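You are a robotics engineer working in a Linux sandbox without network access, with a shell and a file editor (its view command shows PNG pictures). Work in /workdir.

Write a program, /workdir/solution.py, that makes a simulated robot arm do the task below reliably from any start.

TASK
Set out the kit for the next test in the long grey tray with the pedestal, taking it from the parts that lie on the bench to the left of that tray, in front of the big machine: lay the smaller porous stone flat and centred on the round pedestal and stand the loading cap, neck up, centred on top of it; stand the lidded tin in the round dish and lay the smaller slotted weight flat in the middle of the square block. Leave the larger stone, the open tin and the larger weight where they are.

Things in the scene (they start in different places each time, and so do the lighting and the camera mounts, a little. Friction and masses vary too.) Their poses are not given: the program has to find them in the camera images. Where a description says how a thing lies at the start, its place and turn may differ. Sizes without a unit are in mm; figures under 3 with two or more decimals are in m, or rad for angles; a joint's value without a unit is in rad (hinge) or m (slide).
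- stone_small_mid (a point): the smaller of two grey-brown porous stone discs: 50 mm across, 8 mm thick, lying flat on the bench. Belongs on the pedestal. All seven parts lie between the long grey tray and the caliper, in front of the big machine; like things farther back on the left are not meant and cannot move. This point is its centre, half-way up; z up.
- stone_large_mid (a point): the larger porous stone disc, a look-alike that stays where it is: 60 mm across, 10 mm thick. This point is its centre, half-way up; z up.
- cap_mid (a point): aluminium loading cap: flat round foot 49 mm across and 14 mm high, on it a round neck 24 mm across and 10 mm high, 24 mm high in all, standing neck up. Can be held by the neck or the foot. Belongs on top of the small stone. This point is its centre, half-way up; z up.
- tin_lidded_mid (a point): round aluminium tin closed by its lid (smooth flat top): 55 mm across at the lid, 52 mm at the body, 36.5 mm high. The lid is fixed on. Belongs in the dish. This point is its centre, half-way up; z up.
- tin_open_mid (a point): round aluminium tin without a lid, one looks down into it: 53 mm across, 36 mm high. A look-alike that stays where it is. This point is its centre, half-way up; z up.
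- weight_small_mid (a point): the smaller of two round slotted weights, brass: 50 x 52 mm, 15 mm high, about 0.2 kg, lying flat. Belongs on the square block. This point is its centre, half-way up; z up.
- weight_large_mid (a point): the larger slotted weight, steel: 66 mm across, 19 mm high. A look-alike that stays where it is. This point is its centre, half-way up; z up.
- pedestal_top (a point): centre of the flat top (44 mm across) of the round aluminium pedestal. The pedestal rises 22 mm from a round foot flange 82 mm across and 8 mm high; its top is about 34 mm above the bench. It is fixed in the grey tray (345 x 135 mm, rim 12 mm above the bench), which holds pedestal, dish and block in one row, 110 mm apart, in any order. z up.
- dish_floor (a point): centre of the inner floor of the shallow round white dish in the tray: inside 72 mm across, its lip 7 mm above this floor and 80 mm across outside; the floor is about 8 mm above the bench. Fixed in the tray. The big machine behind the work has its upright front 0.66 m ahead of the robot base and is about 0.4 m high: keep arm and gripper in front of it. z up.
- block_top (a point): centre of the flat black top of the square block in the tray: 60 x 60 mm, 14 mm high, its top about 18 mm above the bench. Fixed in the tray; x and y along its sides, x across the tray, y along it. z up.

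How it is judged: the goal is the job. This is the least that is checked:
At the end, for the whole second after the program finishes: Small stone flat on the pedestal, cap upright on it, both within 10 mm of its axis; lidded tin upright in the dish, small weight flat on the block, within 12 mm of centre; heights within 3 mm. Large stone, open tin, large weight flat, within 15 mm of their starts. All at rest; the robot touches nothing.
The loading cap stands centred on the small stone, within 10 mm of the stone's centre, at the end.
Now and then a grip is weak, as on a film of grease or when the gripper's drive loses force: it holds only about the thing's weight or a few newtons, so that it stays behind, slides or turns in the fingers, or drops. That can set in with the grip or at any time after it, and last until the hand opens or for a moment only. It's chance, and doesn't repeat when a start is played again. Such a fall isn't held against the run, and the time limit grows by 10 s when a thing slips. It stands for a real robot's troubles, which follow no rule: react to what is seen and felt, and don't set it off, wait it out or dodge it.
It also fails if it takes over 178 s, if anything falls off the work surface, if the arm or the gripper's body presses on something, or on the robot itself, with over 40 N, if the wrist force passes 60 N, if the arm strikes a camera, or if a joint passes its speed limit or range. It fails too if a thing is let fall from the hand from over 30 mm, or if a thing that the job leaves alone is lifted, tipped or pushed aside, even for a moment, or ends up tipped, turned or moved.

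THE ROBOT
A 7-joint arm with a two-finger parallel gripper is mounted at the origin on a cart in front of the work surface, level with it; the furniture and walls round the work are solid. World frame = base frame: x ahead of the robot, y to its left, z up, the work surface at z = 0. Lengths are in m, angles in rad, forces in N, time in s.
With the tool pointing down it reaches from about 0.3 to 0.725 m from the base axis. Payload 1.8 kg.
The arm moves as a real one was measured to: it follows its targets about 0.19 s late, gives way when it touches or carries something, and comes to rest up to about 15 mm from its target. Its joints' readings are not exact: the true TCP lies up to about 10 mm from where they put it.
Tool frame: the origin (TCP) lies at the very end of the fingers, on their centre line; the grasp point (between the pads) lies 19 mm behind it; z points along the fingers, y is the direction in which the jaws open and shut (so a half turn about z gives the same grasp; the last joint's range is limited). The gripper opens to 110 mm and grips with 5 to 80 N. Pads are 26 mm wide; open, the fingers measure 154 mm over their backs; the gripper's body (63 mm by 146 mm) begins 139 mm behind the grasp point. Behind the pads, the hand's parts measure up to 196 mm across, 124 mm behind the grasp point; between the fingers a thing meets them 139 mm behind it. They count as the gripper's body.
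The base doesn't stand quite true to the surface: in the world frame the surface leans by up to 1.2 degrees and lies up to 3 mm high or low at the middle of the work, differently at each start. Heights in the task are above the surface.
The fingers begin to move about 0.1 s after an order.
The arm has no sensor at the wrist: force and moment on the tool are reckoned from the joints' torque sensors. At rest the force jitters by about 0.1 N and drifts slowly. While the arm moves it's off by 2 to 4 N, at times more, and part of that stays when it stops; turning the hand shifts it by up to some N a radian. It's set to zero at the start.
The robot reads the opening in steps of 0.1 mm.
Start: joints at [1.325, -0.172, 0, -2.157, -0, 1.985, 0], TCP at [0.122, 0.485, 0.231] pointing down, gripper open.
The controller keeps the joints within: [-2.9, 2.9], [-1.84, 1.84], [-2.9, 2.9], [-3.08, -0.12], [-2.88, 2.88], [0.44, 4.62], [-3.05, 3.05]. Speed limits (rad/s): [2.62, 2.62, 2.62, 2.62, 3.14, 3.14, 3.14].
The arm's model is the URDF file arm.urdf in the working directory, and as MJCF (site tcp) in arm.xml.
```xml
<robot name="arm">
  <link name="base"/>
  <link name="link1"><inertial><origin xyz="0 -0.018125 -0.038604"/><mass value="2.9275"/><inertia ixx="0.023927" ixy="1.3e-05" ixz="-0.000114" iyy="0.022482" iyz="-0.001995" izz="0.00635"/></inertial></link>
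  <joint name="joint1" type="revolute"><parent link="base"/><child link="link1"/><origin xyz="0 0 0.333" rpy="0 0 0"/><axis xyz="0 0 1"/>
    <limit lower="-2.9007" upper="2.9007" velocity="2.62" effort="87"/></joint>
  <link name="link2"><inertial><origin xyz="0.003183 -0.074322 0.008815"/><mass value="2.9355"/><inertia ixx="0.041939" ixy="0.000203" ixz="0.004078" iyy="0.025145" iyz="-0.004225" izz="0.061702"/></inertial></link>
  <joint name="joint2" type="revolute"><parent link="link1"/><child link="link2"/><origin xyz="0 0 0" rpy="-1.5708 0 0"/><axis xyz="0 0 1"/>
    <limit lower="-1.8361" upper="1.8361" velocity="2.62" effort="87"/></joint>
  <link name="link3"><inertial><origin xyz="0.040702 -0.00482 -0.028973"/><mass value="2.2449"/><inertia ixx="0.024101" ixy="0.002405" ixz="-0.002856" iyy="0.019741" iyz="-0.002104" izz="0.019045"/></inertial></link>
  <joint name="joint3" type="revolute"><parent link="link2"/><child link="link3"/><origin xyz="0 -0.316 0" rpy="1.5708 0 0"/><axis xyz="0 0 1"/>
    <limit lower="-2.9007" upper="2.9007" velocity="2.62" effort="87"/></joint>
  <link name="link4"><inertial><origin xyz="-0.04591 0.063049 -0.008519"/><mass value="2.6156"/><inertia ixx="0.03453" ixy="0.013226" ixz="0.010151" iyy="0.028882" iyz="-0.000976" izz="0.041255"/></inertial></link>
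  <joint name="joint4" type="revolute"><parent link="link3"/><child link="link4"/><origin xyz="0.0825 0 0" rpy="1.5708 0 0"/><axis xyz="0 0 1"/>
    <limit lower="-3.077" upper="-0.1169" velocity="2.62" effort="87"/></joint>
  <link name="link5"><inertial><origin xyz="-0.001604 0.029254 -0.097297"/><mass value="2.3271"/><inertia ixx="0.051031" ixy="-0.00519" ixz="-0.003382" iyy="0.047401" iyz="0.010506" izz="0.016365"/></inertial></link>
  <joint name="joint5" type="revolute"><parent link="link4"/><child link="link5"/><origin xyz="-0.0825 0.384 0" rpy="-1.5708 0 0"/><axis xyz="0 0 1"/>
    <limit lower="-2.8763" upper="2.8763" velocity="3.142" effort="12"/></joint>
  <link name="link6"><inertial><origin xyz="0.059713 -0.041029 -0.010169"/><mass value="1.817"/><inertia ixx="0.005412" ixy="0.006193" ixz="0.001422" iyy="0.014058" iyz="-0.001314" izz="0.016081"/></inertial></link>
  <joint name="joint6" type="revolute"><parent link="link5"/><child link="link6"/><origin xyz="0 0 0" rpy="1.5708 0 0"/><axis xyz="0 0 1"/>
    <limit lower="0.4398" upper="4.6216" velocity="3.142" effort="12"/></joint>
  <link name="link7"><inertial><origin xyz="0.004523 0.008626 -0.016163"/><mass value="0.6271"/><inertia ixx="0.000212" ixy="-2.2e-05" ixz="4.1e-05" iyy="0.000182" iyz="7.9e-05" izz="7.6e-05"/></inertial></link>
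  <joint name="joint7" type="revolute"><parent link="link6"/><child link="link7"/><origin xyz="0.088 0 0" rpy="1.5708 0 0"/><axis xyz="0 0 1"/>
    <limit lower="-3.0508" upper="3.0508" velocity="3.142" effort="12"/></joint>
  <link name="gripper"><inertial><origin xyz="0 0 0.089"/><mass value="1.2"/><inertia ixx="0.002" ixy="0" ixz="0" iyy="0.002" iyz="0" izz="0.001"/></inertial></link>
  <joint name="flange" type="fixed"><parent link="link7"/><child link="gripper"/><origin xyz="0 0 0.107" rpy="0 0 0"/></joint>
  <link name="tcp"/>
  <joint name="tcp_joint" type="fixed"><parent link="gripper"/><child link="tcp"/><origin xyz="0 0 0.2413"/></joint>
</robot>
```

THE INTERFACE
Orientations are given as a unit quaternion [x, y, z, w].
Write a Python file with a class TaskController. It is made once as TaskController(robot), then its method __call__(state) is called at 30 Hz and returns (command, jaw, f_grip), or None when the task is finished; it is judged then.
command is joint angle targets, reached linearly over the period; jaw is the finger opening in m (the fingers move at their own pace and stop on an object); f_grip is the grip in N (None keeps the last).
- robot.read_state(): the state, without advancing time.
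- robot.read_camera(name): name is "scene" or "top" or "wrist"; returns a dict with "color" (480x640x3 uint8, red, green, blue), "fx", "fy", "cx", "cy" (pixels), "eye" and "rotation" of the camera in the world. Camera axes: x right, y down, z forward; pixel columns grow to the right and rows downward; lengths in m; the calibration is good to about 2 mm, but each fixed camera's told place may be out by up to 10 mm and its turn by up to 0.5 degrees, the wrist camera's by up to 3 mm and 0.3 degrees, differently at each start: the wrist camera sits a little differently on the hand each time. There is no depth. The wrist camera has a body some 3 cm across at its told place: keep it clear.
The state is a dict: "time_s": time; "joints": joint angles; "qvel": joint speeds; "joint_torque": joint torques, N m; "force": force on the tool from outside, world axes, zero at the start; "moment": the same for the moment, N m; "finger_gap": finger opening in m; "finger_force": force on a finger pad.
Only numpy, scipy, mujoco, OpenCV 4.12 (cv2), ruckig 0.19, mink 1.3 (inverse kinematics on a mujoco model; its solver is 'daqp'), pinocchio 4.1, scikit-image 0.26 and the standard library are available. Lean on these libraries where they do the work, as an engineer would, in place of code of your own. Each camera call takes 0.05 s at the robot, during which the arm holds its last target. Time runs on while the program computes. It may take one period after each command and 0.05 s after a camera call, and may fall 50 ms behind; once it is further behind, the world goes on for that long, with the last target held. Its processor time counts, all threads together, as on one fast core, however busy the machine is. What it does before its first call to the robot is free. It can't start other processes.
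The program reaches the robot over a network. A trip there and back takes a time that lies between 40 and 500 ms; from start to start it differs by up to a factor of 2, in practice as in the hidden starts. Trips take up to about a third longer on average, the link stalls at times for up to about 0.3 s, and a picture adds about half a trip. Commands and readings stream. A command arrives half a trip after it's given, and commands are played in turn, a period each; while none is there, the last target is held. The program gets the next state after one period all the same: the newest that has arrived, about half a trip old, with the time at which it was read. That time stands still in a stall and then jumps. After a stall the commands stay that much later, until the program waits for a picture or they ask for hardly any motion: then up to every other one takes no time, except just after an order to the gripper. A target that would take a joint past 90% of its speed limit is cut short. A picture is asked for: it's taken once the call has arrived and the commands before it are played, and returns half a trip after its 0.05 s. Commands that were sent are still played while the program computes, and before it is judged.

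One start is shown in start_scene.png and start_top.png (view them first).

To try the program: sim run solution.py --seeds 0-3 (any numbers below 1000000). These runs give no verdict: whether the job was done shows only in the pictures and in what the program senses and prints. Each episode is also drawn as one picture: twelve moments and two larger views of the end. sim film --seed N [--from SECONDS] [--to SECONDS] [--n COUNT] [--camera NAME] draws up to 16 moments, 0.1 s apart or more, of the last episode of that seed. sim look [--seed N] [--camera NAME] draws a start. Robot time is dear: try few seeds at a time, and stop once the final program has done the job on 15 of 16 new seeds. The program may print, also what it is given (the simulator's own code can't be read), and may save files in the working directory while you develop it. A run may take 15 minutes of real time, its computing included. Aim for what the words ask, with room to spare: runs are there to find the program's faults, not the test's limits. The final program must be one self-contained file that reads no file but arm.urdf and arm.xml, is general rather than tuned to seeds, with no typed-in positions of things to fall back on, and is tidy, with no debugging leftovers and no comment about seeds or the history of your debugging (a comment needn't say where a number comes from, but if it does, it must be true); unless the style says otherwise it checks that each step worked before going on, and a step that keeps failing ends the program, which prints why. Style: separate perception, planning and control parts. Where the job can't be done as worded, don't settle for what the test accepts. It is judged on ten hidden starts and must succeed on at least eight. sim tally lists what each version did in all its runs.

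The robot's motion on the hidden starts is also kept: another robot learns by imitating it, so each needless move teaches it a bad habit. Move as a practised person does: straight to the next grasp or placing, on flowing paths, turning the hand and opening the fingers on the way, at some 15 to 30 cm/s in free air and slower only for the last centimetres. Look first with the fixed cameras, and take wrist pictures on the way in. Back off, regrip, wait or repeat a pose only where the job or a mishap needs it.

View /workdir/start_scene.png

View /workdir/start_top.png

```bash
cd /workdir; ls -la; cat arm.xml; sim --help; sim run --help; sim look --help; sim film --help; nproc; python --version
```

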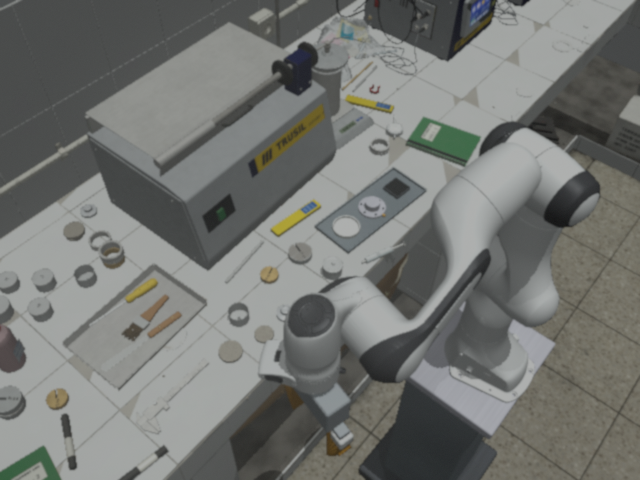

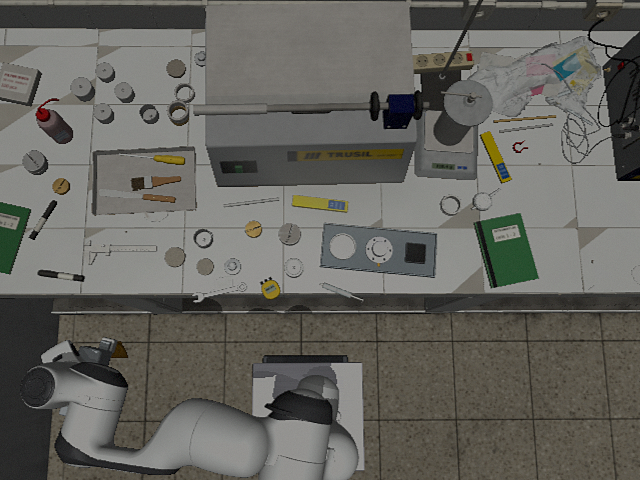

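```text
total 876
drwxr-xr-x  3 agent agent   4096 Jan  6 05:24 .
drwxr-xr-x 23 root  root    4096 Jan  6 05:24 ..
-rw-r--r--  1 agent agent   3548 Jan  1  1970 arm.urdf
-rw-r--r--  1 agent agent   2519 Jan  1  1970 arm.xml
drwxr-xr-x  2 agent agent   4096 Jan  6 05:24 pics
-rw-r--r--  1 agent agent 375351 Jan  1  1970 start_scene.png
-rw-r--r--  1 agent agent 496283 Jan  1  1970 start_top.png
<mujoco model="arm">
  <compiler angle="radian" eulerseq="XYZ"/>
  <worldbody>
    <body name="link1" pos="0 0 0.333" euler="0 0 0">
      <joint name="joint1" axis="0 0 1" range="-2.9007 2.9007" armature="0.186"/>
      <inertial pos="0 -0.018125 -0.038604" mass="2.9275" fullinertia="0.023927 0.022482 0.00635 1.3e-05 -0.000114 -0.001995"/>
      <body name="link2" pos="0 0 0" euler="-1.5708 0 0">
        <joint name="joint2" axis="0 0 1" range="-1.8361 1.8361" armature="0.12"/>
        <inertial pos="0.003183 -0.074322 0.008815" mass="2.9355" fullinertia="0.041939 0.025145 0.061702 0.000203 0.004078 -0.004225"/>
        <body name="link3" pos="0 -0.316 0" euler="1.5708 0 0">
          <joint name="joint3" axis="0 0 1" range="-2.9007 2.9007" armature="0.113"/>
          <inertial pos="0.040702 -0.00482 -0.028973" mass="2.2449" fullinertia="0.024101 0.019741 0.019045 0.002405 -0.002856 -0.002104"/>
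          <body name="link4" pos="0.0825 0 0" euler="1.5708 0 0">
            <joint name="joint4" axis="0 0 1" range="-3.077 -0.1169" armature="0.0824"/>
            <inertial pos="-0.04591 0.063049 -0.008519" mass="2.6156" fullinertia="0.03453 0.028882 0.041255 0.013226 0.010151 -0.000976"/>
            <body name="link5" pos="-0.0825 0.384 0" euler="-1.5708 0 0">
              <joint name="joint5" axis="0 0 1" range="-2.8763 2.8763" armature="0.0737"/>
              <inertial pos="-0.001604 0.029254 -0.097297" mass="2.3271" fullinertia="0.051031 0.047401 0.016365 -0.00519 -0.003382 0.010506"/>
              <body name="link6" pos="0 0 0" euler="1.5708 0 0">
                <joint name="joint6" axis="0 0 1" range="0.4398 4.6216" armature="0.0347"/>
                <inertial pos="0.059713 -0.041029 -0.010169" mass="1.817" fullinertia="0.005412 0.014058 0.016081 0.006193 0.001422 -0.001314"/>
                <body name="link7" pos="0.088 0 0" euler="1.5708 0 0">
                  <joint name="joint7" axis="0 0 1" range="-3.0508 3.0508" armature="0.0344"/>
                  <inertial pos="0.004523 0.008626 -0.016163" mass="0.6271" fullinertia="0.000212 0.000182 7.6e-05 -2.2e-05 4.1e-05 7.9e-05"/>
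                  <body name="gripper" pos="0 0 0.107" euler="0 0 0">
                    <inertial pos="0 0 0.089" mass="1.2" diaginertia="0.002 0.002 0.001"/>
                    <site name="tcp" pos="0 0 0.2413"/>
                  </body>
                </body>
              </body>
            </body>
          </body>
        </body>
      </body>
    </body>
  </worldbody>
</mujoco>usage: sim [-h] {run,look,film,tally} ...

positional arguments:
  {run,look,film,tally}

options:
  -h, --help            show this help message and exit
usage: sim run [-h] [--seeds SEEDS] [--film] program

positional arguments:
  program

options:
  -h, --help     show this help message and exit
  --seeds SEEDS
  --film
usage: sim look [-h] [--seed SEED] [--camera CAMERA]

options:
  -h, --help       show this help message and exit
  --seed SEED
  --camera CAMERA
usage: sim film [-h] [--seed SEED] [--from START] [--to STOP] [--n N]
                [--camera CAMERA]

options:
  -h, --help       show this help message and exit
  --seed SEED
  --from START
  --to STOP
  --n N
  --camera CAMERA
4
Python 3.13.15
```

```bash
cd /workdir; sim look --seed 1 --camera wrist; sim look --seed 1 --camera top; sim look --seed 2 --camera top; sim look --seed 2 --camera scene; ls pics; sim tally; python -c "
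import cv2
a=cv2.imread('start_top.png'); cv2.imwrite('/tmp/z.png',cv2.resize(a[180:320,130:460],None,fx=4,fy=4,interpolation=cv2.INTER_CUBIC))"; pip list 2>/dev/null
```

View /tmp/z.png

```text
picture: /workdir/pics/look_1.png
picture: /workdir/pics/look_2.png
picture: /workdir/pics/look_3.png
picture: /workdir/pics/look_4.png
look_1.png
look_2.png
look_3.png
look_4.png
no runs yet
```

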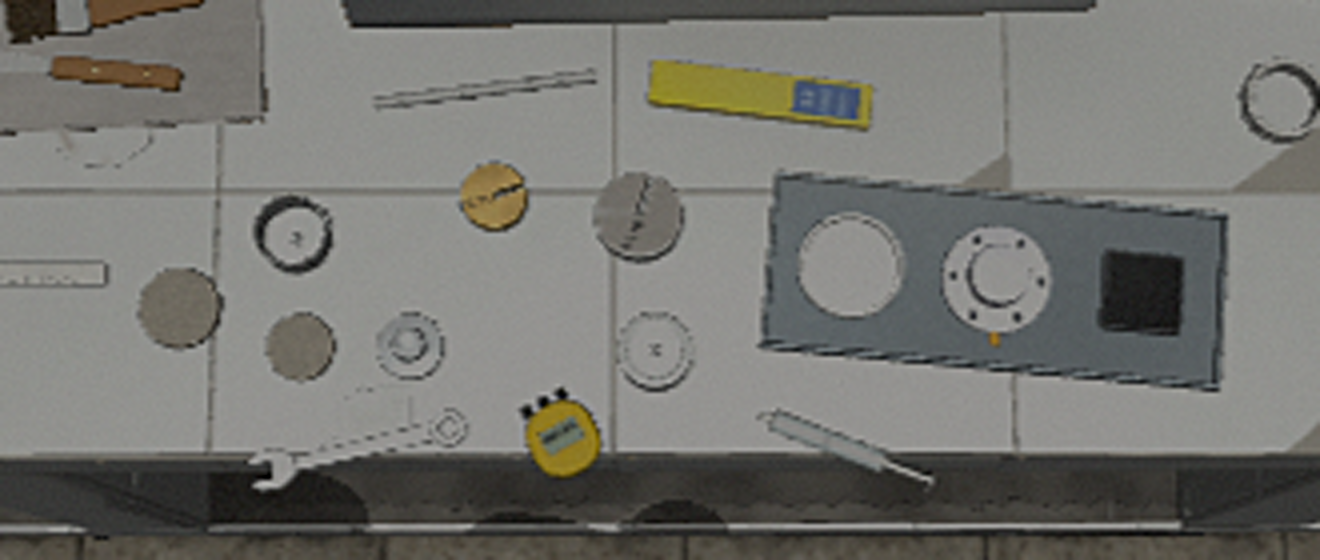

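View /workdir/pics/look_1.png

View /workdir/pics/look_2.png

View /workdir/pics/look_3.png

View /workdir/pics/look_4.png

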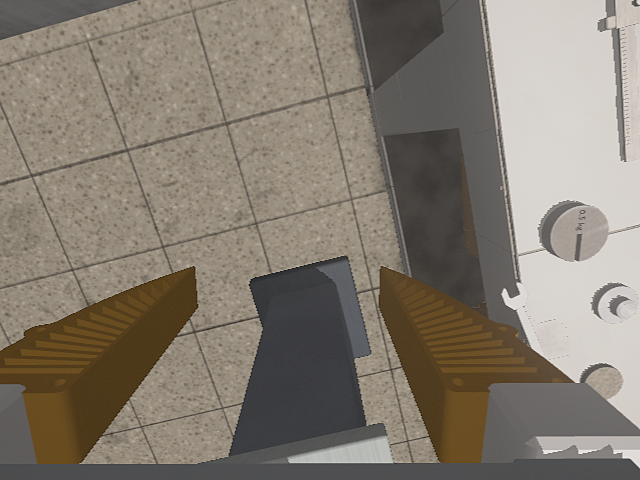

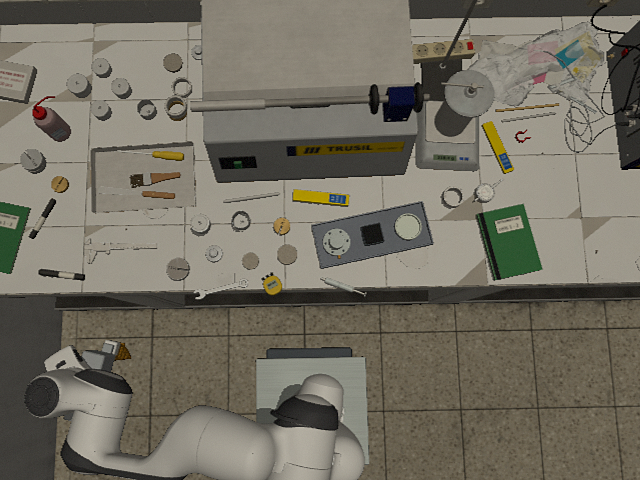

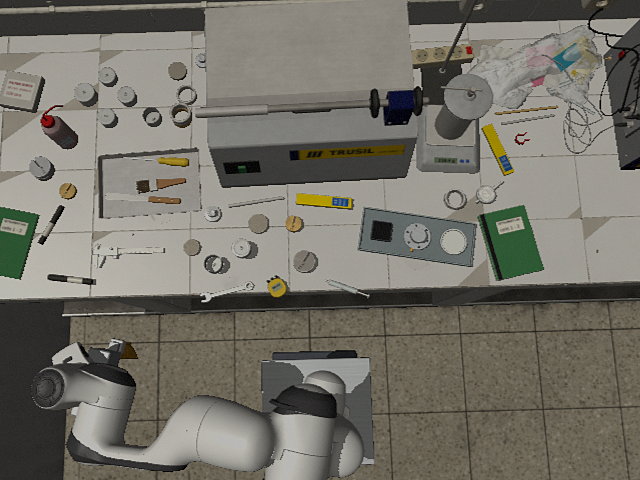

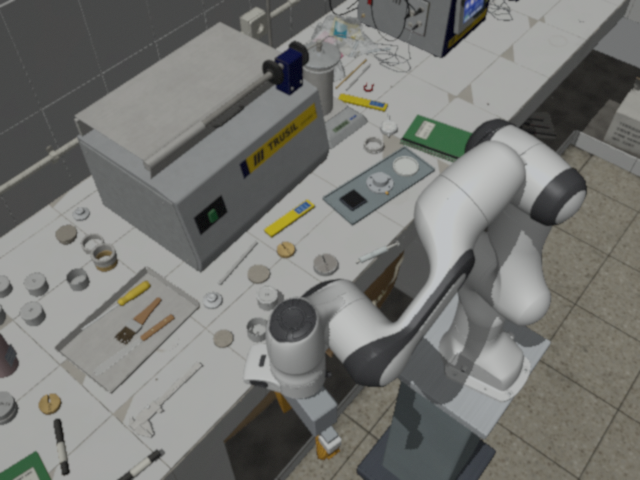

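```bash
cd /workdir; mkdir -p dev data; cat > dev/probe0.py <<'E'
import numpy as np, pickle, time, os, mujoco
class TaskController:
    def __init__(s, robot):
        s.r=robot
    def __call__(s, st):
        out={'st':st}
        for n in ['top','scene','wrist']:
            out[n]=s.r.read_camera(n)
            print(n,{k:v for k,v in out[n].items() if k!='color'}, s.r.read_state()['time_s'])
        print(st, os.getcwd(), dir(s.r))
        pickle.dump(out,open('data/p0_%d.pkl'%time.time_ns(),'wb'))
        return None
E
sim run dev/probe0.py --seeds 0-1; ls data
```

```text
seed 0: ran (2.37 s)
  peaks (forces smoothed over 0.04 s; joint_speed as a share of its limit): {'wrist_N': 0.04, 'joint_speed': 0.0}
  printed:
    top {'fx': 574.4951013480155, 'fy': 574.4951013480155, 'cx': 307.8097740232494, 'cy': 244.61568268924242, 'eye': array([0.19975809, 0.00916427, 1.7052689 ]), 'rotation': array([-0.70377572,  0.70456087, -0.06101896,  0.06760477])} 0.2417
    scene {'fx': 646.8909348634586, 'fy': 646.8909348634586, 'cx': 319.80941080158743, 'cy': 238.84655168085834, 'eye': array([-0.21171058,  0.83088372,  1.43880118]), 'rotation': array([-0.29856316,  0.89806217, -0.30251251,  0.11327207])} 0.6167
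    wrist {'fx': 386.7474863623148, 'fy': 386.7474863623148, 'cx': 317.02021706526455, 'cy': 243.50283930959867, 'eye': array([0.15575204, 0.55844464, 0.45125272]), 'rotation': array([ 0.98509108, -0.12161656, -0.01476328,  0.12077674])} 0.9583
    {'time_s': 0.0, 'joints': array([ 1.32499727e+00, -1.72870661e-01, -6.38025083e-05, -2.15927603e+00,
            2.27578503e-08,  1.98505052e+00,  2.90774003e-06]), 'qvel': array([-0.00223034, -0.00075712, -0.00156529, -0.00045323,  0.00083265,
            0.00339558,  0.00061039]), 'joint_torque': array([ -0.13099496, -27.36840791,  -0.24918483,  25.2578193 ,
             0.72236416,   2.64824513,   0.04069116]), 'force': array([0., 0., 0.]), 'moment': array([-0.00449365, -0.00290666, -0.00675916]), 'finger_force': 0.0, 'finger_gap': 0.11055599999999999} /workdir ['Unreachable', '__class__', '__delattr__', '__dict__', '__dir__', '__doc__', '__eq__', '__format__', '__ge__', '__getattribute__', '__getstate__', '__gt__', '__hash__', '__init__', '__init_subclass__', '__le__', '__lt__', '__module__', '__ne__', '__new__', '__reduce__', '__reduce_ex__', '__repr__', '__setattr__', '__sizeof__', '__str__', '__subclasshook__', '__weakref__', 'read_camera', 'read_state']
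seed 1: ran (2.08 s)
  peaks (forces smoothed over 0.04 s; joint_speed as a share of its limit): {'wrist_N': 0.03, 'joint_speed': 0.0}
  printed:
    top {'fx': 574.4951013480155, 'fy': 574.4951013480155, 'cx': 307.8097740232494, 'cy': 244.61568268924242, 'eye': array([0.22209961, 0.02082392, 1.69929051]), 'rotation': array([-0.69849515,  0.7118371 , -0.05248659,  0.05135786])} 0.1833
    scene {'fx': 646.8909348634586, 'fy': 646.8909348634586, 'cx': 319.80941080158743, 'cy': 238.84655168085834, 'eye': array([-0.1706156 ,  0.86796684,  1.43557609]), 'rotation': array([-0.32458483,  0.88828687, -0.30661792,  0.10759445])} 0.4333
    wrist {'fx': 386.7474863623148, 'fy': 386.7474863623148, 'cx': 317.02021706526455, 'cy': 243.50283930959867, 'eye': array([0.15571909, 0.55846121, 0.45125581]), 'rotation': array([ 0.98509516, -0.12158868, -0.01475418,  0.12077264])} 0.7167
    {'time_s': 0.0, 'joints': array([ 1.32500023e+00, -1.72851329e-01, -8.55144436e-06, -2.15926134e+00,
            3.51798336e-07,  1.98506672e+00, -8.06912721e-07]), 'qvel': array([-1.75911547e-03,  8.46358052e-06,  2.46383843e-03,  1.89831204e-03,
            1.55741030e-03,  1.62843965e-03,  7.58577100e-04]), 'joint_torque': array([ -0.4871537 , -26.84423443,  -0.65007201,  25.42562741,
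             0.75632004,   2.71870436,   0.04017725]), 'force': array([0., 0., 0.]), 'moment': array([ 0.00667001, -0.01526067,  0.00451503]), 'finger_force': 0.0, 'finger_gap': 0.11055599999999999} /workdir ['Unreachable', '__class__', '__delattr__', '__dict__', '__dir__', '__doc__', '__eq__', '__format__', '__ge__', '__getattribute__', '__getstate__', '__gt__', '__hash__', '__init__', '__init_subclass__', '__le__', '__lt__', '__module__', '__ne__', '__new__', '__reduce__', '__reduce_ex__', '__repr__', '__setattr__', '__sizeof__', '__str__', '__subclasshook__', '__weakref__', 'read_camera', 'read_state']
2 run
p0_1799213390351544028.pkl
p0_1799213391190216768.pkl
```

```bash
cd /workdir; cat > dev/a.py <<'E'
import numpy as np,pickle,glob,mujoco,cv2
from scipy.spatial.transform import Rotation as Ro
np.set_printoptions(precision=4,suppress=True)
m=mujoco.MjModel.from_xml_path('arm.xml');d=mujoco.MjData(m)
for f in sorted(glob.glob('data/p0*')):
    o=pickle.load(open(f,'rb'))
    d.qpos[:]=o['st']['joints'];mujoco.mj_kinematics(m,d)
    p=d.site_xpos[0];R=d.site_xmat[0].reshape(3,3)
    c=o['wrist'];Rc=Ro.from_quat(c['rotation']).as_matrix()
    print(p,R);print(R.T@(c['eye']-p),R.T@Rc)
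    c=o['top'];Rc=Ro.from_quat(c['rotation']).as_matrix()
    # ortho
    xs=np.arange(0.75,0.25,-0.001);ys=np.arange(0.65,-0.55,-0.001)
    X,Y=np.meshgrid(xs,ys,indexing='ij');P=np.stack([X,Y,0*X],-1)
    q=(P-c['eye'])@Rc
    im=cv2.remap(c['color'][...,::-1],(c['fx']*q[...,0]/q[...,2]+c['cx']).astype('f4'),(c['fy']*q[...,1]/q[...,2]+c['cy']).astype('f4'),cv2.INTER_CUBIC)
    for x in np.arange(.3,.75,.1): cv2.putText(im,'%.1f'%x,(0,int((.75-x)*1000)),0,.5,(0,0,255)); cv2.line(im,(0,int((.75-x)*1000)),(1200,int((.75-x)*1000)),(0,0,255))
    for y in np.arange(-.5,.65,.1): cv2.putText(im,'%.1f'%y,(int((.65-y)*1000),490),0,.5,(0,0,255))
    cv2.imwrite('/tmp/z.png',im)
E
python dev/a.py
```

View /tmp/z.png

```text
[0.1214 0.4841 0.2305] [[ 0.2433  0.9699 -0.0003]
 [ 0.9699 -0.2433 -0.0013]
 [-0.0013 -0.     -1.    ]]
[ 0.0802  0.0151 -0.2209] [[ 0.0002 -0.9707 -0.2402]
 [ 1.      0.0001  0.0004]
 [-0.0003 -0.2402  0.9707]]
[0.1215 0.4841 0.2305] [[ 0.2434  0.9699 -0.0003]
 [ 0.9699 -0.2434 -0.0013]
 [-0.0014 -0.     -1.    ]]
[ 0.0802  0.0151 -0.2209] [[ 0.0002 -0.9707 -0.2402]
 [ 1.      0.0001  0.0004]
 [-0.0003 -0.2402  0.9707]]
```

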